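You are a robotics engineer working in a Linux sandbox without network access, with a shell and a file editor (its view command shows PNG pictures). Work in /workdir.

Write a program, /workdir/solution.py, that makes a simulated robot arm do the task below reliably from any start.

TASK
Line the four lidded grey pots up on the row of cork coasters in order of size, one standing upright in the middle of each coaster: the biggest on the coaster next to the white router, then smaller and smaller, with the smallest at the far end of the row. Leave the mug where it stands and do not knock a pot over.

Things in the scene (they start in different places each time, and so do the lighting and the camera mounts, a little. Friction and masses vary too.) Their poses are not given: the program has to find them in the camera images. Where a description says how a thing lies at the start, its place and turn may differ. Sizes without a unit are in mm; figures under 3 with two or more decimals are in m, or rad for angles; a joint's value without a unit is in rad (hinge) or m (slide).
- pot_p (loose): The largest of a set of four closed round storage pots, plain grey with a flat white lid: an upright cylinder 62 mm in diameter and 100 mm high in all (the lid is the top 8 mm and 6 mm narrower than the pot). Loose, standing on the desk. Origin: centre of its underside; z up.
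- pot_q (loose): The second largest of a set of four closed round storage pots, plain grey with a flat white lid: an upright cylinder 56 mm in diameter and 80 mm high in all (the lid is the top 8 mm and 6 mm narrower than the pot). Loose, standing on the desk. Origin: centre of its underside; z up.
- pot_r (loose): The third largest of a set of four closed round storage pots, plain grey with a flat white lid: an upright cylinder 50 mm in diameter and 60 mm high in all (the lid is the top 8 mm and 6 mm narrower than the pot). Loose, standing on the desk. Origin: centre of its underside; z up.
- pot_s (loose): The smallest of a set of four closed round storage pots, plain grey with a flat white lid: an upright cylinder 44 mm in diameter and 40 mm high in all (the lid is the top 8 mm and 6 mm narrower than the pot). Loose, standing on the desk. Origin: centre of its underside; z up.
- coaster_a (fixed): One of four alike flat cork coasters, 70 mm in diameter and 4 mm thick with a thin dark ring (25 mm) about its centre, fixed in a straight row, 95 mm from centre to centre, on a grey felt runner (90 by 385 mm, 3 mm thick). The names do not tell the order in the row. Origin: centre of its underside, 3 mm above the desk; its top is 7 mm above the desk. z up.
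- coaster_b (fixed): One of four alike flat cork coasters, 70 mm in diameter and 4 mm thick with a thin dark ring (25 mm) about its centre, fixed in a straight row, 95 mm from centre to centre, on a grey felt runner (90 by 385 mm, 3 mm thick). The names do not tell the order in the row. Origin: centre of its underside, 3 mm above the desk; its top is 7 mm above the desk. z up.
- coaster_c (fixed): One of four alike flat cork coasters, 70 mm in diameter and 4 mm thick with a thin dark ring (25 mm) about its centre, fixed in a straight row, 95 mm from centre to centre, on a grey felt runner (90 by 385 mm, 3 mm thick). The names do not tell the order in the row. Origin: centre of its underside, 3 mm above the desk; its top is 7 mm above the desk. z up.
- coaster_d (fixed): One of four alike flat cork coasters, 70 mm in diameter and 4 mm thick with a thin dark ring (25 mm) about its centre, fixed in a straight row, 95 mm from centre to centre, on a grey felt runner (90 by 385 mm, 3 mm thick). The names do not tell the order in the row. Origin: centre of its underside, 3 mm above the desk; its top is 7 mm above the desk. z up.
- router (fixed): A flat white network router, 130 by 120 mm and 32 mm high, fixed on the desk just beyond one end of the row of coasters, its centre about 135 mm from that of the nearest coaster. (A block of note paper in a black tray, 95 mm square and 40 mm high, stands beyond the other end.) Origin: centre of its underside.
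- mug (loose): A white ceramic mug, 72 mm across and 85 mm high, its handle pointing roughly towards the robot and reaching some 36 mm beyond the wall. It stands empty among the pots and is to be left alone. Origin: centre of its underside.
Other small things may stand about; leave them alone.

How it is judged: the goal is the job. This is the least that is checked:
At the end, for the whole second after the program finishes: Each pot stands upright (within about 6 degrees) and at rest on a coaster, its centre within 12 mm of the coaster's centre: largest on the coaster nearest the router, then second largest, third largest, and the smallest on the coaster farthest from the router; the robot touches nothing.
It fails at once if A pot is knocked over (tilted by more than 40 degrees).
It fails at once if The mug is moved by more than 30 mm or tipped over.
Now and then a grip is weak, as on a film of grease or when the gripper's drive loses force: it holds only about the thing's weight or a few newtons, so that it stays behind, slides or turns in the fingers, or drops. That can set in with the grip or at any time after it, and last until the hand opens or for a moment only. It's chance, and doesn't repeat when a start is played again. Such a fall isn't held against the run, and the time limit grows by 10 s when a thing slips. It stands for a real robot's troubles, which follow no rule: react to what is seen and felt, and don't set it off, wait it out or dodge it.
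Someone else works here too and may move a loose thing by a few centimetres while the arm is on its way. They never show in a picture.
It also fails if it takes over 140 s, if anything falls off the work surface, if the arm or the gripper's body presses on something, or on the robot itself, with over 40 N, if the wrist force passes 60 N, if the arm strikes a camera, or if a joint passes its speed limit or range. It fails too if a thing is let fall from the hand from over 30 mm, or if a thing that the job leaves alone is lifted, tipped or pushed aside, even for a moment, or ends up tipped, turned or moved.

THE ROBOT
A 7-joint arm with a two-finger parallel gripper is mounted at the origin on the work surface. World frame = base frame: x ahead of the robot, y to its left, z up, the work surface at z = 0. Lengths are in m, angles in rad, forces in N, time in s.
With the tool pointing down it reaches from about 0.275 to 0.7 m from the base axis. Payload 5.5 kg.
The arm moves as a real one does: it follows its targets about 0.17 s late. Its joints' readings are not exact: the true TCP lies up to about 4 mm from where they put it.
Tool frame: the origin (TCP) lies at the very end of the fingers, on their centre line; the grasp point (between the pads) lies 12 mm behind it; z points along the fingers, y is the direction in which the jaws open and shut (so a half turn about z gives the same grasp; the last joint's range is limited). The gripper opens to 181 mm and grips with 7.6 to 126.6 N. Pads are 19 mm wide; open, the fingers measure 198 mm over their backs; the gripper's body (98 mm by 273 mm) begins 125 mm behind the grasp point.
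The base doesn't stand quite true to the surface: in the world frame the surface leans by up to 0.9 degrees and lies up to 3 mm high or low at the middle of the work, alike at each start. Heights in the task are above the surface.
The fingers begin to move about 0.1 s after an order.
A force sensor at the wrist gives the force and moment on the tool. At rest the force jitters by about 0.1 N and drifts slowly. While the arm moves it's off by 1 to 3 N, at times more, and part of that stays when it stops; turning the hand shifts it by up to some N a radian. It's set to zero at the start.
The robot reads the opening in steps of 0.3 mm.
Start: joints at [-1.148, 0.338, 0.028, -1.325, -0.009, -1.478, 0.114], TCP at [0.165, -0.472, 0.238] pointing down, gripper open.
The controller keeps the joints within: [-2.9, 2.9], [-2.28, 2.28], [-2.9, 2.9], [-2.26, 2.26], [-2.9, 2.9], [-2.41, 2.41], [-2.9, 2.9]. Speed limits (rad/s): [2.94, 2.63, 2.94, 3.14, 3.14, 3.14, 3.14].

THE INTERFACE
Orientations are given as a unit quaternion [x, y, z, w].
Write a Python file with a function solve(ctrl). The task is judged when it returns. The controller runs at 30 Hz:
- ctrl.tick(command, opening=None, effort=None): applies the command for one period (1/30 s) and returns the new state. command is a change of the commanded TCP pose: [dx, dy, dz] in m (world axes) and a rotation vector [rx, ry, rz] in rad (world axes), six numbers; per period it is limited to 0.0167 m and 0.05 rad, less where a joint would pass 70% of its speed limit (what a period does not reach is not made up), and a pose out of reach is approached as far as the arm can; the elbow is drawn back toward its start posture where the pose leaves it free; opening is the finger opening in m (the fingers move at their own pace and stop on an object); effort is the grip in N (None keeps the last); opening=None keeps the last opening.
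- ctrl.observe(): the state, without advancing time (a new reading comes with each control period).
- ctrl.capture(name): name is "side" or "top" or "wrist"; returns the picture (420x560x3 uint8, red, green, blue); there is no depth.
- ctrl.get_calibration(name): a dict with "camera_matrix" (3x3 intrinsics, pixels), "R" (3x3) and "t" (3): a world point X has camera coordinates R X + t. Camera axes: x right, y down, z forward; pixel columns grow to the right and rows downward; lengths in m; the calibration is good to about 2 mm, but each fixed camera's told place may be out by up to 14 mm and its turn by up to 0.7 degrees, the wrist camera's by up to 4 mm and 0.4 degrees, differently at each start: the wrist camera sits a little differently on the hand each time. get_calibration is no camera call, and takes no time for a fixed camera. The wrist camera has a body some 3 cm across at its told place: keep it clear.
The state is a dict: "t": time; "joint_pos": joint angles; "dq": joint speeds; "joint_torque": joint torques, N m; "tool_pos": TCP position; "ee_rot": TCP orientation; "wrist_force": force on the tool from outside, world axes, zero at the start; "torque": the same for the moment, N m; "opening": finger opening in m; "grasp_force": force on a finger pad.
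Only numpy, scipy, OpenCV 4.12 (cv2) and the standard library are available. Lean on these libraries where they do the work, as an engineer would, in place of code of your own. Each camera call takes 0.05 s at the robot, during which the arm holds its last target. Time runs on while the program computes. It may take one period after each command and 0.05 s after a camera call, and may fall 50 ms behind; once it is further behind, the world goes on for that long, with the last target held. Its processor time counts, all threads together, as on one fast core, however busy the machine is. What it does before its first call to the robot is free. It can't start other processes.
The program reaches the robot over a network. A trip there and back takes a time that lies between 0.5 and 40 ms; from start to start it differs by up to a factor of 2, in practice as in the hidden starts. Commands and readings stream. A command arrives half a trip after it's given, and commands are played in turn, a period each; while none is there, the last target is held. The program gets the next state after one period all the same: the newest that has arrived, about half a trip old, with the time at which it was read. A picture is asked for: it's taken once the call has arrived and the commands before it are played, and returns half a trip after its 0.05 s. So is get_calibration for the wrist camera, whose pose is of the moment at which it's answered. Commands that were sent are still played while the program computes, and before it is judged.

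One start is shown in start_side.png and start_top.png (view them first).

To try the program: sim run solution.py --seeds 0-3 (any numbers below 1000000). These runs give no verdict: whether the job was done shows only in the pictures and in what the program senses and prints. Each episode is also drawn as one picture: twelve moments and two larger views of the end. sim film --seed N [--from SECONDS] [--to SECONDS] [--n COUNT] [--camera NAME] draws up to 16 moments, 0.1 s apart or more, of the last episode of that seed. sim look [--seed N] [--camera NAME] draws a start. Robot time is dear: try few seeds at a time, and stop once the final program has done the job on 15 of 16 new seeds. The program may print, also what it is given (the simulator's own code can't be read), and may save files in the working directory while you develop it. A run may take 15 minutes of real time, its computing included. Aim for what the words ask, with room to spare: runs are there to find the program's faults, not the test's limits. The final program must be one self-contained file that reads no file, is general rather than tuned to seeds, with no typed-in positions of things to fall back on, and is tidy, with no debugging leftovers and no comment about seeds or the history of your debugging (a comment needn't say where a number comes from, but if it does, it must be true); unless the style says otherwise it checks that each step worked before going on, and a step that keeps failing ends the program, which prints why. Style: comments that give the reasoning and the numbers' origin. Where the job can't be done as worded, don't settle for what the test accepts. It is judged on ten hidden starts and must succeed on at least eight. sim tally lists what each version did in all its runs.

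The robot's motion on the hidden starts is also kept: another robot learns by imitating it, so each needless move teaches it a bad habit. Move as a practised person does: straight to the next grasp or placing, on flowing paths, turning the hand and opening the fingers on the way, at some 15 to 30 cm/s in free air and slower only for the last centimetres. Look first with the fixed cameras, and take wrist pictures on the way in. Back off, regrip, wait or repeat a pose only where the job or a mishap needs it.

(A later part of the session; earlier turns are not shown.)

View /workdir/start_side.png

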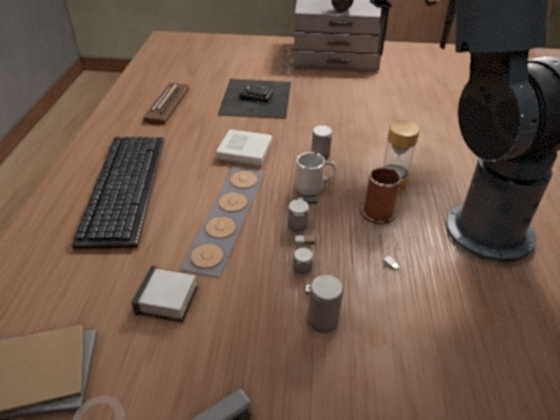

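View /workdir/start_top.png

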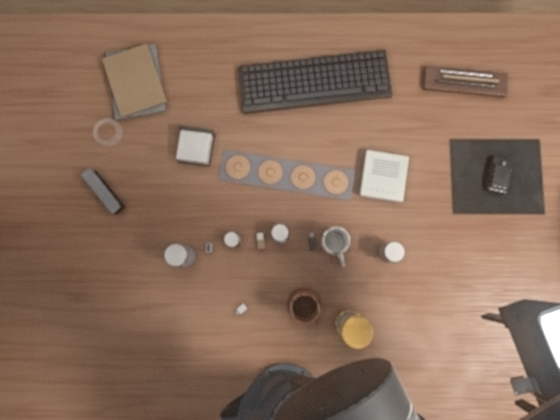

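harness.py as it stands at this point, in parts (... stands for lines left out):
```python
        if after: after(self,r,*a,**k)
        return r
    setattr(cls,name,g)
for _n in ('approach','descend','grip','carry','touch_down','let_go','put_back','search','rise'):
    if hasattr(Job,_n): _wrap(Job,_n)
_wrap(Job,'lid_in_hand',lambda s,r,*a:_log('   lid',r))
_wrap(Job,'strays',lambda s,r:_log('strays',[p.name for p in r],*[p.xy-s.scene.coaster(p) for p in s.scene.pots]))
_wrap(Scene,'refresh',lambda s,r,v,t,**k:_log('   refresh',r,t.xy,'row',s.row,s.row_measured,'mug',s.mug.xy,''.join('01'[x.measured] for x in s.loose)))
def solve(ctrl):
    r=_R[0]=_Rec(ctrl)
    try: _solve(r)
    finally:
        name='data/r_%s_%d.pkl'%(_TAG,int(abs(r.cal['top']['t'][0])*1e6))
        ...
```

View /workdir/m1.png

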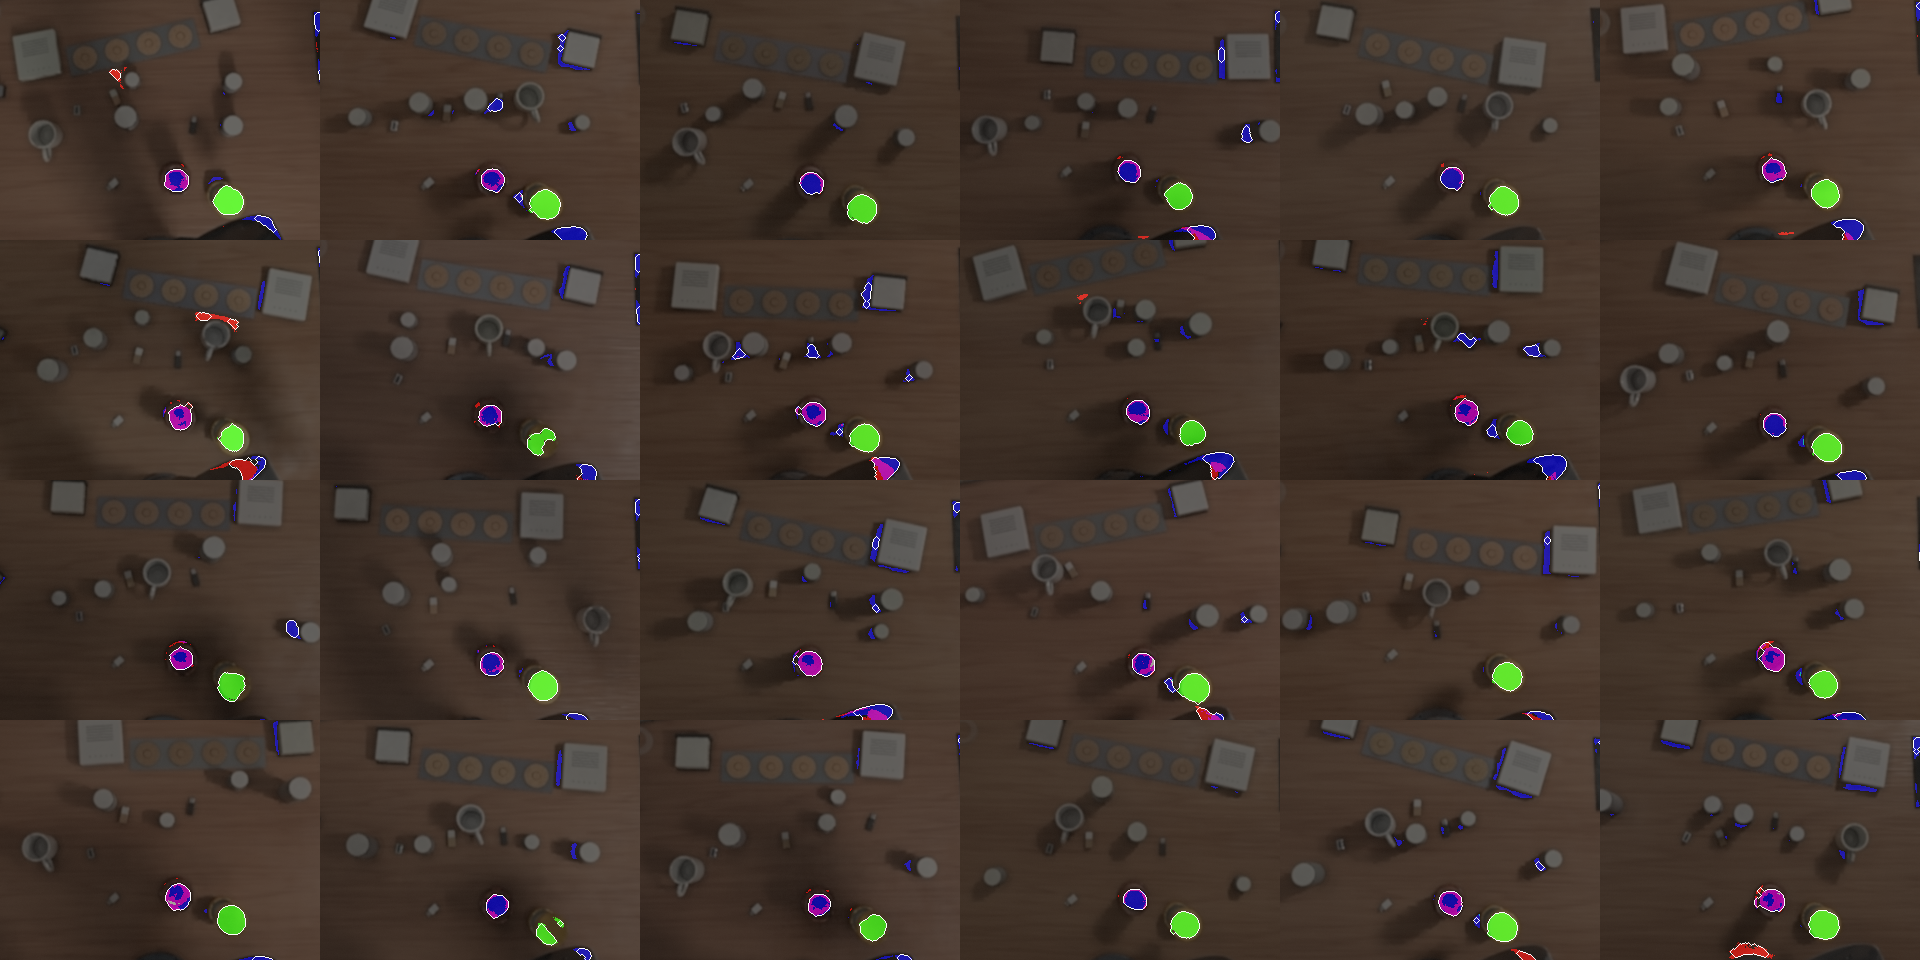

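```bash
cd /workdir; python3 - <<'E'
s=open('solution.py').read()
def rep(a,b):
    global s
    assert s.count(a)==1,a
    s=s.replace(a,b)
def between(a,b,new):
    global s
    i=s.index(a); j=s.index(b,i) if b else len(s)
    s=s[:i]+new+s[j:]
rep("RUNNER_HALF = np.array([0.1925, 0.045])","RUNNER_HALF, RUNNER_TOP = np.array([0.1925, 0.045]), 0.003")
between("GRIP = 30.0","GRASP_DEPTH",'''FIRM = 20.0           # N for carrying; the largest pot was measured to weigh about 2.5 N
LIGHT = 8.0           # N near a surface: the arm is so stiff that only pad friction limits the push on it
''')
rep("0.26, 0.17, 0.11, 0.03  # m/s","0.26, 0.17, 0.11, 0.022  # m/s")
between("CENTRED =","TRIES",'''CENTRED = 0.008       # the task's 12 mm, less what the wrist camera may be out by
SLID = 0.007          # well over the scatter of lid heights read from the wrist camera
''')
rep("    base: float = 0.0\n","    base: float = 0.0  # height of its underside\n")
between("def coaster_rims","def beyond_ends",'''def row_outline(row, desk=np.zeros(3)):
    """The coasters' rims and the runner's edges, each with cork or wood on its left.

    `desk` is the plane they lie on: its slopes in x and y, and its height at the origin.
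    """
    corners = RUNNER_HALF * [[-1, 1], [0, 1], [1, 1], [1, -1], [0, -1], [-1, -1], [-1, 1]]
    edges = np.linspace(corners[:-1], corners[1:], len(CIRCLE), axis=1)
    points = np.vstack([lifted(coaster_centres(row)[:, None] + COASTER_RADIUS * CIRCLE, COASTER_TOP),
                        lifted(row[:2] + edges @ frame(row[2]), RUNNER_TOP)])
    points[..., 2] += lifted(points[..., :2], 1.0) @ desk
    return points


''')
rep('''        self.eye = -self.R.T @ self.t
''','''        self.eye = -self.R.T @ self.t
        self.image = image
''')
between("def find_top","def find_row",'''def find_top(view, thing, span, leeway=0.07):
    """Seek a pot's lid or the mug's rim within `span` of where it is expected.

    Returns its centre (x, y) if it is at the expected height, and the centre (x, y, z) that its
    apparent size calls for; or None. Pots next in size differ by 12 % or more, so `leeway` tells
    them apart.
    """
    step, radius = 0.002, thing.top_radius * FACETED
    area = lifted(thing.xy + grid(span + radius, step), thing.top)
    # Each edge votes for the centres one radius away on its bright side.
    slope = np.stack(np.gradient(view.sample(view.blue, area)), -1)
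    slope *= view.shows(area)[..., None] / (np.linalg.norm(slope, axis=-1, keepdims=True) + 0.1)
    ring = grid(radius + 0.004, step)
    ring *= np.exp(-((distance(ring, [0, 0]) - radius) / 0.003) ** 2)[..., None]
    votes = sum(cv2.filter2D(slope[..., k], -1, -ring[..., k], borderType=cv2.BORDER_CONSTANT) for k in (0, 1))
    votes[distance(area, thing.xy) > span] = -np.inf
    for _ in range(2):
        xy = area.reshape(-1, 3)[votes.argmax(), :2]
        votes[distance(area, xy) < radius] = -np.inf
        # Towards the camera the lid's side shows, bright or dark: how far down the edge lies is fitted.
        near = CIRCLE @ (xy - view.eye[:2]) < 0
        fit, in_view, on_edge = fit_outline(
            view, view.light, lambda p: lifted(p[:2] + p[2] * CIRCLE, thing.top - p[3] * near),
            [*xy, radius, LID_HEIGHT / 2], [0.01, 0.01, 0.01, LID_HEIGHT], (6, 3, 2), 0.012)
        centre = lifted(fit[:2], thing.top)
        face = lifted(fit[:2] + np.array([0.3, 0.7])[:, None, None] * radius * CIRCLE, thing.top)
        grey = np.median(view.sample(view.warm, face)) < 0.2
        pixel = np.linalg.norm(view.eye - centre) / view.K[0, 0]
        if grey and on_edge >= max(18, 0.6 * in_view) and abs(fit[2] - radius) < leeway * radius + pixel / 2:
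            return fit[:2], view.eye + (centre - view.eye) * radius / fit[2]
    return None


''')
rep("MUG_RADIUS, MUG_HEIGHT, MUG_HANDLE =","MUG_RADIUS, MUG_HEIGHT, MUG_HANDLE =")
rep("# Choices.\n","# Choices and measurements.\nFACETED = 0.987       # mean radius of a 16-sided polygon, which is how the lids look close up\n")
rep("view.warm, coaster_rims, best[1:]","view.warm, row_outline, best[1:]")
rep("def find_pots_and_mug",'''def seek_row(view, row, desk):
    """The shift of a roughly known row that best puts its outline between warm and grey."""
    outline = row_outline(row, desk)
    along = np.gradient(outline[..., :2], axis=1)[:, ::4]
    left = lifted(along[..., ::-1] * [-1, 1] / np.linalg.norm(along, axis=-1, keepdims=True), 0.0).reshape(-1, 3)
    shifts = grid(0.052, 0.004).reshape(-1, 1, 2)
    points = outline[:, ::4].reshape(-1, 3) + lifted(shifts, 0.0)
    inside, outside = points + 0.003 * left, points - 0.003 * left
    contrast = np.clip(view.sample(view.warm, inside) - view.sample(view.warm, outside), -0.3, 0.3)
    return shifts[(contrast * view.shows(points)).sum(1).argmax(), 0]


def find_pots_and_mug''')
between("    wood, yellow = np.median","    discs = [np.empty",'''    red, green, blue = cv2.split(np.dstack([view.red, view.green, view.blue])
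                                 - np.log(cv2.medianBlur(view.image, 61) + 4.0))
    # Shadows can be as dark and as warm as this, but only in strips, which the opening removes.
    odd = ndimage.binary_closing((green < -0.7) | (red - green > 0.15) | (green - blue > 0.13), iterations=2)
    solid = ndimage.binary_dilation(ndimage.binary_opening(odd, iterations=6), iterations=3)
''')
between("    solid = ndimage.binary_opening(ndimage.binary_closing(coloured","        labels, _",'''    for mask in (view.warm < 0.55 * np.median(view.warm), solid):
''')
rep("        self.row_measured = False\n",'''        self.aligned = self.row_measured = False
        # Equations for the desk's plane, starting from the task's bounds on its lean and height.
        self.desk = np.zeros(3)
        self.desk_equations = [[1 / 0.01, 0, 0, 0], [0, 1 / 0.01, 0, 0], np.array([np.mean(REACH), 0, 1, 0]) / 0.003]
''')
between("    def stand(self","    def obstacles",'''    def support(self, xy):
        """The height of the desk or coaster at a place."""
        on_row = distance(coaster_centres(self.row), xy).min() < COASTER_RADIUS
        return self.desk @ [*xy[:2], 1] + COASTER_TOP * on_row

    def stand(self, thing, xy):
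        thing.xy, thing.base = np.array(xy[:2]), self.support(xy)

    def level(self, pot, lid):
        """Refine the desk's plane with the height of a standing pot's lid, good to about 3 mm."""
        height = self.desk @ [*lid[:2], 1] + lid[2] - pot.height - self.support(lid)
        self.desk_equations.append(np.array([*lid[:2], 1, height]) / 0.003)
        equations = np.array(self.desk_equations)
        self.desk = np.linalg.lstsq(equations[:, :3], equations[:, 3], rcond=None)[0]

''')
between("    def refresh(self","    def shift_survey",'''    def refresh(self, view, target, span=0.06, held=False):
        """Measure what a wrist picture shows. Returns whether it shows the target standing."""
        offsets, found = [], False
        for thing in self.loose:
            shown = view.shows(lifted(thing.xy + thing.radius * CIRCLE, thing.top)).mean()
            if held if thing is target else shown < 0.5:
                continue
            sighting = find_top(view, thing, span if thing is target else 0.05)
            if sighting is None or any(other is not thing and distance(other.xy, sighting[0]) < other.radius
                                       for other in self.loose):
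                continue
            if thing is target and view.eye[2] - thing.top < 0.3 and abs(sighting[1][2] - thing.top) < 0.012:
                self.level(thing, sighting[1])
            xy = view.on_plane(view.project(sighting[1]), self.support(sighting[0]) + thing.height)
            offsets.append(xy - thing.xy)
            self.stand(thing, xy)
            thing.measured, found = True, found or thing is target
        if offsets and not self.aligned:
            self.shift_survey(np.median(offsets, axis=0))
        self.measure_row(view)
        return found

    def measure_row(self, view):
        for thing in self.loose:
            view.hide(thing.hull())
        if view.shows(row_outline(self.row)).sum() < 60:
            return
        guess = self.row + [*((0, 0) if self.row_measured else seek_row(view, self.row, self.desk)), 0]
        spread = (0.001, 0.001, 0.003) if self.row_measured else (0.004, 0.004, 0.005)
        row, in_view, on_edge = fit_outline(view, view.warm, lambda p: row_outline(p, self.desk), guess, spread,
                                            (6, 3, 2), 0.02)
        # A first sighting needs more than the runner's edges, which leave its place along the row open.
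        rims = view.shows(row_outline(row)[:len(POTS)]).sum()
        if on_edge > 0.6 * in_view and (self.row_measured or rims >= 15):
            self.shift_survey(row[:2] - self.row[:2])
            self.row, self.row_measured = row, True

''')
rep("        self.row[:2] += offset\n","        self.aligned = True\n        self.row[:2] += offset\n")
rep('''        self.opening = self.state["opening"]
''','''        self.opening, self.effort = self.state["opening"], LIGHT
''')
rep("self.opening, GRIP))","self.opening, self.effort))")
rep('''    def follow(self, until=lambda: False):
        """Go on until a condition holds (True) or the way has ended (False)."""''','''    def follow(self, until=lambda: False, bump=BUMP):
        """Go on until a condition holds or the way has ended."""''')
between("        while not until():\n            if self.arrived()","    def wait",'''        while not (until() or self.arrived() or idle > 40):
            self.step()
            idle += not self.path
            if np.linalg.norm(self.state["wrist_force"] - at_start) > bump and not until():
                self.halt()
                raise Mishap("the hand bumped into something")

''')
between("    def wait","\n\n# -----",'''    def wait(self, until, seconds):
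        for _ in range(round(seconds / PERIOD)):
            if until():
                return
            self.step()
''')
between("def at_height","def solve",'''def at_height(pose, z):
    return np.array([pose[0], pose[1], z, pose[3]])


def legs_along(way):
    return [(way[0], VERTICAL)] + [(pose, CRUISE) for pose in way[1:]]


class Job:
    def __init__(self, ctrl):
        self.ctrl = ctrl
        self.arm = Arm(ctrl)
        self.scene = Scene(self.fixed_view("top"))

    def fixed_view(self, name):
        told = self.ctrl.get_calibration(name)
        return View(self.ctrl.capture(name), told["camera_matrix"], told["R"], told["t"])

    def others(self, pot):
        return self.scene.obstacles([other for other in self.scene.pots if other is not pot])

    def run(self):
        scene, tries = self.scene, Counter()
        while waiting := [pot for pot in scene.pots if not scene.in_place(pot)]:
            pot = next_pot(scene, waiting, self.arm.pose)
            while not scene.in_place(pot):
                tries[pot] += 1
                if tries[pot] > TRIES:
                    raise Failure(f"the {pot.name} is not on its coaster after {TRIES} tries")
                try:
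                    self.move(pot)
                except Mishap as mishap:
                    print(f"{self.arm.state['t']:.1f} s, {pot.name}: {mishap}")
            if all(scene.in_place(pot) for pot in scene.pots):
                self.rise()
                self.note_strays()

    def move(self, pot):
        """One try at bringing a pot to its coaster."""
        arm = self.arm
        astride = pot.measured and distance(arm.lead, pot.xy) < MOVED and arm.lead[2] < pot.top
        try:
            if not astride:
                self.approach(pot)
                if self.scene.in_place(pot):
                    return
                self.line_up(pot)
            lid_height = self.grip(pot)
        except Mishap:
            pot.measured = False
            raise
        self.carry(pot, lid_height)

    def way_to(self, pot, z):
        yaw = choose_yaws(self.scene, pot, self.others(pot), self.arm.lead[3])[0]
        return route(self.arm.lead, np.array([*pot.xy, z, yaw]), hand_parts(pot.opening),
                     self.scene.obstacles(self.scene.pots))

    def approach(self, pot):
        """Head for the air above a pot, until the wrist camera has found it."""
        arm, scene = self.arm, self.scene
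        way = self.way_to(pot, pot.top + ENTRY)
        arm.plan(legs_along(way))
        # The fingers keep their width until they are clear of the pot they have let go.
        arm.follow(lambda: arm.pose[2] > way[0, 2] - HEADROOM)
        arm.opening = pot.opening
        arm.follow(lambda: distance(arm.pose, pot.xy) < 0.11 and arm.in_sight(pot) or arm.arrived(0.02))
        if scene.refresh(arm.look()[0], pot):
            return
        arm.follow(lambda: arm.arrived(0.01))  # a finger may have hidden it
        if not scene.refresh(arm.look()[0], pot):
            self.search(pot)
            raise Mishap("it was not where it was expected")

    def line_up(self, pot):
        """Start down around a pot, and look once more while there is still time to stop above its lid."""
        arm = self.arm
        for _ in range(3):
            way = self.way_to(pot, min(arm.lead[2], pot.top + ENTRY))
            goal = at_height(way[-1], pot.top - GRASP_DEPTH)
            arm.plan(legs_along(way) + [(at_height(goal, pot.top), VERTICAL), (goal, GENTLE)])
            arm.follow(lambda: arm.pose[2] < pot.top + 0.035 and distance(arm.pose, goal) < 0.01)
            if self.scene.refresh(arm.look()[0], pot) and distance(pot.xy, goal) < MOVED:
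                return
            arm.halt()
        raise Mishap("it keeps being moved")

    def grip(self, pot):
        """Go down the rest of the way and close. Returns the lid's height as the camera has it."""
        arm = self.arm
        goal = np.array([*pot.xy, pot.top - GRASP_DEPTH, arm.lead[3]])
        arm.plan([(at_height(goal, max(goal[2], arm.lead[2] - 0.004)), VERTICAL), (goal, GENTLE)])
        arm.follow(lambda: arm.arrived(0.004))
        sighting = find_top(arm.look()[0], pot, 0.02)
        if sighting is None or distance(sighting[0], arm.pose) > MOVED + 0.002:
            raise Mishap("it is not between the fingers")
        arm.opening, arm.effort = 0.0, LIGHT
        arm.wait(lambda: arm.state["opening"] < 2 * pot.radius + FINGER_GAP, 1.0)
        arm.halt()  # so that the last of the descent does not press the pot on the desk
        arm.wait(lambda: arm.state["grasp_force"] > LIGHT / 2 or arm.state["opening"] == arm.states[-3]["opening"], 1.0)
        width = arm.state["opening"]
        if abs(width - 2 * pot.radius) > 0.003:
            self.let_go(pot)
            raise Mishap(f"the fingers closed to {width * 1000:.0f} mm, which is not its width")
        return sighting[1][2]

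    def carry(self, pot, lid_height):
        """Take the gripped pot to its coaster and leave it there."""
        arm, scene = self.arm, self.scene
        start, origin = arm.lead, pot.xy
        yaws, tight = hand_yaws(scene.coaster(pot), COASTER_TOP + pot.height - GRASP_DEPTH,
                                hand_parts(pot.opening, pot), self.others(pot))
        yaw = yaws[np.argmin(tight + np.abs(yaws - start[3]))]
        offset = slide = 0.0  # of the pot in the fingers: along the tool's x axis, and down

        def goal():
            """The pose in which the pot should meet the coaster."""
            centre = scene.coaster(pot)
            rise = scene.support(centre) - scene.support(origin)
            return np.array([*(centre - offset * heading(yaw)), start[2] + rise + slide, yaw])

        def check():
            """Measure in one picture how the pot hangs, and the row."""
            nonlocal offset, slide
            view, position = arm.look()
            lift = position[2] - start[2]
            pot.xy, pot.base = position[:2], scene.support(origin) + lift - slide
            if sighting := find_top(view, pot, 0.02, leeway=0.15):
                sunk = lid_height + lift - sighting[1][2]
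                slide = sunk if sunk > SLID else 0.0
                offset = (sighting[1][:2] if slide else sighting[0]) - position[:2]
                offset = offset @ heading(arm.pose[3])  # across, the jaws have centred it
            scene.refresh(view, pot, held=True)

        try:
            self.plan_landing(pot, goal(), slide, lift_off=True)
            self.go_holding(pot, lambda: arm.pose[2] > start[2] + 0.001, bump=np.inf)
            arm.effort = FIRM
            self.go_holding(pot, lambda: arm.pose[2] > start[2] + 0.012, bump=2 * BUMP)
            check()
            if slide:
                arm.halt()
                raise Mishap("it stayed behind in a weak grip")
            self.plan_landing(pot, goal(), slide)
            for near in (lambda: distance(arm.pose, goal()) < 0.10,
                         lambda: distance(arm.pose, goal()) < 0.025 and arm.pose[2] < goal()[2] + 0.05):
                if not near():
                    self.go_holding(pot, near)
                    check()
                    self.plan_landing(pot, goal(), slide)
            self.set_down(pot, goal())
        except Mishap:
            if self.holds(pot):
                # Back where it was taken: opening the hand there gives a fresh grip.
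                self.plan_landing(pot, at_height(start, start[2] + slide), slide)
                self.set_down(pot, at_height(start, start[2] + slide))
            raise
        if not scene.in_place(pot):
            raise Mishap(f"it stands {distance(pot.xy, scene.coaster(pot)) * 1000:.0f} mm off its coaster's centre")

    def holds(self, pot):
        """Fingers that have slid up to the lid still hold the pot; any closer, and it is gone."""
        return self.arm.opening == 0 and self.arm.state["opening"] > 2 * pot.top_radius - 0.004

    def go_holding(self, pot, until, bump=BUMP):
        arm = self.arm
        arm.follow(lambda: until() or not self.holds(pot), bump)
        if not self.holds(pot):
            arm.halt()
            self.scene.stand(pot, arm.pose)
            self.search(pot)
            raise Mishap("it slipped out of the fingers")

    def plan_landing(self, pot, goal, slide, lift_off=False):
        """Plan the held pot's way to a goal, creeping through the heights at which it may touch."""
        arm = self.arm
        legs = [(at_height(arm.lead, arm.lead[2] + 0.015), GENTLE)] if lift_off else []
        if distance(arm.lead, goal) > 2 * MOVED:
            legs += legs_along(route(arm.lead, goal, hand_parts(2 * pot.radius, pot, slide), self.others(pot),
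                                     carry_floor(pot) + slide))
        z = legs[-1][0][2] if legs else arm.lead[2]
        arm.plan(legs + [(at_height(goal, min(z, goal[2] + above)), speed)
                         for above, speed in ((0.030, VERTICAL), (0.012, GENTLE), (-0.010, CREEP))])

    def set_down(self, pot, goal):
        """Go on down until the pot's weight is taken, and let go."""
        arm = self.arm

        def touched():
            push = [state["wrist_force"][2] for state in arm.states]
            return push[-1] > np.median(push) + TOUCH

        self.go_holding(pot, lambda: distance(arm.pose, goal) < 2 * MOVED and arm.pose[2] < goal[2] + 0.02)
        arm.effort = LIGHT
        self.go_holding(pot, lambda: arm.pose[2] < goal[2] + 0.012)
        # In a weak grip the pot gives way unfelt, and the way then ends with the pot on the surface.
        arm.follow(touched)
        arm.halt()
        self.scene.stand(pot, arm.pose)
        self.let_go(pot)

    def let_go(self, pot):
        """Open the fingers and see where the pot stands."""
        arm = self.arm
        arm.opening = pot.opening
        arm.wait(lambda: arm.state["opening"] > pot.opening - FINGER_GAP, 1.0)
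        if not self.scene.refresh(arm.look()[0], pot):
            self.search(pot)

    def rise(self, z=0.0):
        """Go straight up, to z at least, until the fingers are clear of what stands around."""
        arm = self.arm
        way = route(arm.lead, arm.lead, hand_parts(arm.opening), self.scene.obstacles(self.scene.pots), z)
        arm.plan([(at_height(arm.lead, way[:, 2].max() + 0.01), VERTICAL)])
        arm.follow(lambda: arm.arrived(0.005))

    def search(self, pot):
        """Find a pot that is not where it should be: from higher up, then with the fixed cameras."""
        self.arm.opening = pot.opening
        pot.measured = False
        for height in (ENTRY, 3 * ENTRY):
            self.rise(pot.top + height)
            if self.scene.refresh(self.arm.look()[0], pot, span=0.15):
                return
        for name in ("side", "top"):
            view = self.fixed_view(name)
            for other in self.scene.loose:
                if other is not pot:
                    view.hide(lifted(other.xy + other.radius * CIRCLE, other.top))
            if sighting := find_top(view, pot, 0.2):
                self.scene.stand(pot, sighting[0])
                return
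        raise Failure(f"the {pot.name} is not to be seen standing anywhere")

    def note_strays(self):
        """See with the side camera whether a pot has left its coaster since it was set down."""
        view = self.fixed_view("side")
        offsets = {pot: sighting[0] - pot.xy for pot in self.scene.pots if (sighting := find_top(view, pot, 0.06))}
        if len(offsets) < 3:
            return
        # What the pots have in common is the camera's own error.
        common = np.median(list(offsets.values()), axis=0)
        for pot, offset in offsets.items():
            if distance(offset, common) > 0.013:
                self.scene.stand(pot, pot.xy + offset - common)
                pot.measured = False


''')
rep("        return distance(pot.xy, self.coaster(pot)) < CENTRED","        return pot.measured and distance(pot.xy, self.coaster(pot)) < CENTRED")
between("def grasp_height","def carry_floor","")
rep("grasp_height(pot)","pot.height - GRASP_DEPTH")
rep("def hand_parts(opening, load=None):","def hand_parts(opening, load=None, slide=0.0):")
rep("GRASP_DEPTH - load.height))","GRASP_DEPTH - load.height - slide))")
open('solution.py','w').write(s)
h=open('harness.py').read()
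h=h.replace("'approach','descend','grip','carry','touch_down','let_go','put_back','search','rise'","'approach','line_up','grip','carry','let_go','search','rise'")
h=h.replace("_wrap(Job,'lid_in_hand',lambda s,r,*a:_log('   lid',r))","_wrap(Job,'plan_landing',lambda s,r,p,g,sl,**k:_log('   goal',g,'slide %.1f'%(sl*1e3)))\n_wrap(Scene,'level',lambda s,r,p,l:_log('   level',l-[0,0,p.height],s.desk))")
h=h.replace("_wrap(Job,'strays',lambda s,r:_log('strays',[p.name for p in r],","_wrap(Job,'note_strays',lambda s,r:_log('strays',[p.name for p in s.scene.pots if not p.measured],")
h=h.replace("    try: _solve(r)","    r.cal['side']=ctrl.get_calibration('side'); r.side0=ctrl.capture('side')\n    try: _solve(r)").replace("ev=r.ev)","ev=r.ev,side0=r.side0)")
open('harness.py','w').write(h)
E
python3 t1.py | grep -v '  top'; python3 t6.py | head -c 600; ./dev.sh b 1 0,2
```

View /workdir/m1.png

```text
0 0.27 0.15 second pot [0.619 0.082 4.922] 501 [-1.277 -3.379 -1.772]
0 0.651 0.144 0.056 || 1 0.642 0.160 0.072 || 2 0.667 0.157 0.070 || 3 0.679 0.145 0.076 || 4 0.614 0.157 0.062 || 5 0.706 0.122 0.068 || 6 0.644 0.162 0.037 || 7 0.717 0.235 0.068 || 8 0.659 0.167 0.078 || 9 0.604 0.132 0.054 || 10 0.690 0.141 0.086 || 11 0.565 0.177 0.065 || tops/100.png 0.648 0.174 0.040 || tops/101.png 0.699 0.114 0.055 || tops/102.png 0.623 0.142 0.056 || tops/103.png 0.706 0.161 0.061 || tops/104.png 0.691 0.133 0.037 || tops/105.png 0.687 0.140 0.047 || tops/106.png 0.621 0.168 0.031 || tops/107.png 0.629 0.194 0.041 || tops/108.png 0.667 0.183 0.058 || tops/109.png 0.6seed 0: ran (25.85 s, 0.33 s of it while the program computed)
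  peaks (forces smoothed over 0.04 s; joint_speed as a share of its limit): {'wrist_N': 18.24, 'joint_speed': 0.28}
  printed:
    All four pots stand on their coasters.
    data/r_b_8444.pkl
    0.39 approach smallest pot
    1.64    refresh True [ 406.3 -296.1] row [ 635.4  -29.2 4492.9] False mug [ 474.7 -149.7] 00010
    1.64 line_up smallest pot
    2.26    level [ 4.060e+02 -2.966e+02 -3.000e-01] [ 0.1  0.3 -0.1]
    2.26    refresh True [ 406.  -296.6] row [ 635.4  -29.2 4492.9] False mug [ 474.7 -149.7] 00010
    2.26 grip smallest pot
    3.01 carry smallest pot
    3.01    goal [  604.3  -168.3    22.2 -1134.5] slide 0.0
    3.53    refresh False [ 403.6 -296.2] row [ 635.4  -29.2 4492.9] False mug [ 474.7 -149.7] 00010
    3.53    goal [  604.6  -168.9    22.2 -1134.5] slide 0.0
    4.25    refresh False [ 522.2 -223.7] row [ 632.6  -28.3 4502.5] True mug [ 471.9 -148.7] 00010
    4.25    goal [  603.2  -168.3    22.2 -1134.5] slide 0.0
    4.60    refresh False [ 585.1 -182.3] row [ 632.6  -28.3 4503.5] True mug [ 471.9 -148.8] 00010
    4.60    goal [  603.4  -168.5    22.2 -1134.5] slide 0.0
    5.53 let_go smallest pot
    5.78    level [ 603.5 -169.7    6.1] [-0.6  0.5 -0. ]
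    5.78    refresh True [ 603.5 -169.8] row [ 632.3  -28.4 4504.2] True mug [ 471.6 -148.9] 00010
    5.78 approach largest pot
    7.34    level [463.4  -4.7  -2.2] [-0.1 -0.9 -0.9]
    7.34    refresh True [463.6  -5. ] row [ 633.6  -24.4 4504.9] True mug [ 473.9 -147.1] 10011
    7.34 line_up largest pot
    7.86    level [463.9  -5.4  -3. ] [ 0.3 -2.1 -1.6]
    7.86    refresh True [464.   -5.8] row [ 634.1  -25.3 4506.1] True mug [ 474.4 -147.7] 10011
    7.86 grip largest pot
    8.64 carry largest pot
    8.64    goal [  663.3   114.2    80.5 -1134.5] slide 0.0
    9.16    refresh False [460.9  -6.3] row [ 633.7  -25.4 4507.1] True mug [ 474.  -147.5] 10011
    9.16    goal [  662.7   114.3    80.5 -1134.5] slide 0.0
    9.88    refresh False [580.6  62.3] row [ 634.4  -26.2 4506.7] True mug [ 474.  -147.5] 10011
    9.88    goal [  663.4   113.4    80.5 -1134.5] slide 0.0
    10.23    refresh False [646.2 102. ] row [ 634.7  -26.4 4507.8] True mug [ 474.  -147.5] 10011
    10.23    goal [  663.6   113.3    80.5 -1134.5] slide 0.0
    11.10 let_go largest pot
    11.35    level [663.8 115.    3.8] [-1.1 -3.2 -1.2]
    11.35    refresh True [663.9 114.7] row [ 635.1  -25.8 4508.8] True mug [ 474.  -147.5] 10011
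    11.35 approach third pot
    13.13    level [422.1 309.7  -7.3] [ 1.6 -7.9 -3.3]
    13.13    refresh True [422.6 309.2] row [ 635.1  -25.8 4508.8] True mug [ 474.  -147.5] 10111
    13.13 line_up third pot
    13.68    level [421.8 310.   -8.4] [  2.9 -10.2  -4.3]
    13.68    refresh True [422.1 309.5] row [ 635.1  -25.8 4508.8] True mug [ 474.  -147.5] 10111
    13.68 grip third pot
    14.47 carry third pot
    14.47    goal [  625.4   -72.3    40.5 -1134.5] slide 0.0
    14.99    refresh False [419.2 306.2] row [ 635.1  -25.8 4508.8] True mug [ 474.  -147.5] 10111
    14.99    goal [  625.4   -72.1    40.5 -1134.5] slide 0.0
    16.61    refresh False [579.1  10. ] row [ 634.3  -25.7 4505.2] True mug [ 473.8 -149.7] 10111
    16.61    goal [  624.4   -71.9    40.5 -1134.5] slide 0.0
    16.96    refresh False [614.6 -52.8] row [ 633.7  -27.  4505.4] True mug [ 473.8 -149.7] 10111
    16.96    goal [  623.9   -73.4    40.5 -1134.5] slide 0.0
    17.79 let_go third pot
    18.04    level [623.8 -72.7   4. ] [ 2.  -9.9 -4. ]
    18.04    refresh True [623.9 -73. ] row [ 633.   -27.5 4506.8] True mug [ 473.8 -149.7] 10111
    18.04 approach second pot
    19.73    level [458.3 143.6  -3.7] [ 1.9 -9.8 -3.8]
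    19.73    refresh True [458.2 143.8] row [ 634.2  -23.  4504.7] True mug [ 473.8 -149.7] 11111
    19.73 line_up second pot
    20.25    level [458.8 142.8  -3.9] [ 1.8 -9.7 -3.7]
    20.25    refresh True [458.8 142.8] row [ 634.5  -23.8 4503.4] True mug [ 473.8 -149.7] 11111
    20.25 grip second pot
    21.03 carry second pot
    21.03    goal [  644.3    22.7    59.4 -1134.5] slide 0.0
    21.55    refresh False [455.6 140.7] row [ 634.   -24.3 4502.9] True mug [ 473.8 -149.7] 11111
    21.55    goal [  643.9    22.3    59.4 -1134.5] slide 0.0
    22.23    refresh False [562.4  76.3] row [ 634.5  -25.3 4504.5] True mug [ 473.8 -149.7] 11111
    22.23    goal [  644.3    21.2    59.4 -1134.5] slide 0.0
    22.59    refresh False [626.6  34.3] row [ 634.3  -25.9 4505.9] True mug [ 473.8 -149.7] 11111
    22.59    goal [  644.     20.6    59.4 -1134.5] slide 0.0
    23.43 let_go second pot
    23.68    level [644.3  20.5   5.3] [ 2.5 -9.6 -4. ]
    23.68    refresh True [644.1  20.8] row [ 634.   -26.5 4507.7] True mug [ 473.8 -149.7] 11111
    23.68 rise
    24.46 strays [] [0.7 3.3] [0.4 0.8] [0.6 0.5] [-0.3 -3.1]
seed 2: ran (26.2 s, 0.35 s of it while the program computed)
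  peaks (forces smoothed over 0.04 s; joint_speed as a share of its limit): {'wrist_N': 17.68, 'joint_speed': 0.28}; upsets: ['pot_p was moved 19 mm at 8.1 s']
  printed:
    All four pots stand on their coasters.
    data/r_b_19286.pkl
    0.40 approach third pot
    1.18    refresh True [ 308.9 -361.9] row [ 604.9  -73.3 1405.9] False mug [ 475.8 -135.3] 00100
    1.18 line_up third pot
    1.83    level [ 309.2 -361.3   -1.1] [ 0.6  1.2 -0.6]
    1.83    refresh True [ 309.3 -361.4] row [ 604.9  -73.3 1405.9] False mug [ 475.8 -135.3] 00100
    1.83 grip third pot
    2.62 carry third pot
    2.62    goal [  612.7   -26.5    42.  -1221.7] slide 0.0
    3.13    refresh False [ 307.  -358.9] row [ 604.9  -73.3 1405.9] False mug [ 475.8 -135.3] 00100
    3.13    goal [  612.9   -26.9    42.  -1221.7] slide 0.0
    4.76    refresh False [549.6 -98.6] row [ 603.9  -71.7 1407.1] True mug [ 477.3 -134.2] 00101
    4.76    goal [  611.8   -25.3    42.  -1221.7] slide 0.0
    5.17    refresh False [597.6 -42.8] row [ 604.3  -70.4 1407.3] True mug [ 478.5 -133.4] 00101
    5.17    goal [  612.2   -23.9    42.  -1221.7] slide 0.0
    6.17 let_go third pot
    6.42    level [612. -24.   3.] [-2.9 -0.  -0.4]
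    6.42    refresh True [612.3 -24.6] row [ 603.9  -71.6 1405.8] True mug [ 478.5 -133.4] 00101
    6.47 approach second pot
    7.76    level [460.6  37.5  -0.7] [-3.2  0.7  0.1]
    7.76    refresh True [460.5  37.7] row [ 603.   -71.6 1407.8] True mug [ 478.5 -133.4] 01101
    7.76 line_up second pot
    8.28    level [461.   37.4  -1.8] [-3.1  0.5 -0.1]
    8.28    refresh True [461.   37.3] row [ 603.2  -72.2 1409. ] True mug [ 478.5 -133.4] 01101
    8.28 grip second pot
    9.07 carry second pot
    9.07    goal [  595.6  -119.     60.2 -1221.7] slide 0.0
    9.58    refresh False [457.9  35.7] row [ 603.7  -72.  1409.2] True mug [ 478.5 -133.4] 01101
    9.58    goal [  596.   -118.6    60.2 -1221.7] slide 0.0
    10.20    refresh False [533.6 -45.6] row [ 604.4  -73.  1406.8] True mug [ 477.2 -134.7] 01101
    10.20    goal [  596.6  -119.9    60.2 -1221.7] slide 0.0
    10.55    refresh False [ 582.7 -102.5] row [ 604.2  -73.4 1405.7] True mug [ 477.3 -135.5] 01101
    10.55    goal [  596.4  -120.2    60.2 -1221.7] slide 0.0
    11.32 let_go second pot
    11.57    level [ 597.  -119.5    6.6] [-1.7 -0.2 -0.5]
    11.57    refresh True [ 596.9 -119.2] row [ 603.8  -72.9 1405.2] True mug [ 477.3 -135.5] 01101
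    11.57 approach smallest pot
    13.52    level [532.  228.6  -4. ] [-1.5 -2.5 -1.1]
    13.52    refresh True [532.  228.1] row [ 603.1  -69.3 1406.8] True mug [ 477.3 -135.5] 11111
    13.52 line_up smallest pot
    14.11    level [531.9 228.   -5.1] [-1.3 -4.3 -1.5]
    14.11    refresh True [531.8 227.5] row [ 602.9  -69.6 1406.7] True mug [ 477.3 -135.5] 11111
    14.11 grip smallest pot
    14.89 carry smallest pot
    14.89    goal [  626.2    70.9    19.1 -1919.9] slide 0.0
    15.44    refresh False [526.6 225.2] row [ 603.3  -70.  1406. ] True mug [ 477.3 -135.5] 11111
    15.44    goal [  627.1    71.6    19.1 -1919.9] slide 0.0
    15.96    refresh False [579.3 153.4] row [ 604.3  -71.5 1406.2] True mug [ 477.3 -135.5] 11111
    15.96    goal [  628.1    70.6    19.1 -1919.9] slide 0.0
    16.31    refresh False [617.9  89.9] row [ 604.4  -72.  1406.6] True mug [ 477.3 -135.5] 11111
    16.31    goal [  628.2    69.9    19.1 -1919.9] slide 0.0
    17.14 let_go smallest pot
    17.40    level [628.8  69.5   3.5] [-1.9 -4.3 -1.3]
    17.40    refresh True [628.7  69.3] row [ 604.   -72.3 1406.9] True mug [ 477.3 -135.5] 11111
    17.40 approach largest pot
    18.75    level [430.4 179.1  -3.5] [-1.5 -4.6 -1.5]
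    18.75    refresh True [430.5 179. ] row [ 602.8  -69.8 1407.7] True mug [ 477.3 -135.5] 11111
    18.75 line_up largest pot
    19.27    level [430.5 179.7  -5.3] [-0.4 -5.6 -2.2]
    19.27    refresh True [430.3 179.2] row [ 602.4  -69.7 1406.6] True mug [ 477.3 -135.5] 11111
    19.27 grip largest pot
    20.05 carry largest pot
    20.05    goal [  579.1  -210.2    81.  -1919.9] slide 0.0
    20.57    refresh False [426.8 176.3] row [ 602.9  -69.9 1406.6] True mug [ 477.3 -135.5] 11111
    20.57    goal [  579.7  -210.1    81.  -1919.9] slide 0.0
    22.05    refresh False [ 546.2 -122.3] row [ 604.2  -73.2 1407.2] True mug [ 476.5 -135.5] 11111
    22.05    goal [  581.2  -213.2    81.  -1919.9] slide 0.0
    22.68    refresh False [ 582.3 -211.5] row [ 603.5  -73.5 1407.1] True mug [ 476.3 -137.2] 11111
    22.68    goal [  580.4  -213.6    81.  -1919.9] slide 0.0
    23.34 let_go largest pot
    23.59    level [ 581.1 -213.1    6.6] [ 0.  -6.1 -2.4]
    23.59    refresh True [ 581.1 -212.9] row [ 603.5  -73.2 1407.6] True mug [ 476.3 -137.2] 11111
    23.59 rise
    24.34 strays ['largest pot'] [ -6.7 -39.3] [1.1 0.9] [-0.1  4.5] [0.3 4.1]
    24.34 approach largest pot
    24.39    level [ 580.9 -213.     7.2] [ 0.5 -6.6 -2.5]
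    24.39    refresh True [ 581.  -212.7] row [ 603.3  -73.1 1407.3] True mug [ 476.3 -137.2] 11111
    24.39 rise
    24.84 strays [] [0.9 0.9] [1.3 0.8] [0.  4.3] [0.4 3.9]
seed 0 drawn, picture: /workdir/pics/film_18_0.png
seed 2 drawn, picture: /workdir/pics/film_18_2.png
2 run
Traceback (most recent call last):
  File "/workdir/t1.py", line 16, in <module>
    print('    side',[None if (s:=find_top(sv,p,0.06)) is None else (np.round((s[0]-p.xy)*1e3).tolist(),round(float(s[1]),2)) for p in sc.loose])
                                                                                                              ~~~~~^^^^^^
TypeError: only length-1 arrays can be converted to Python scalars
```

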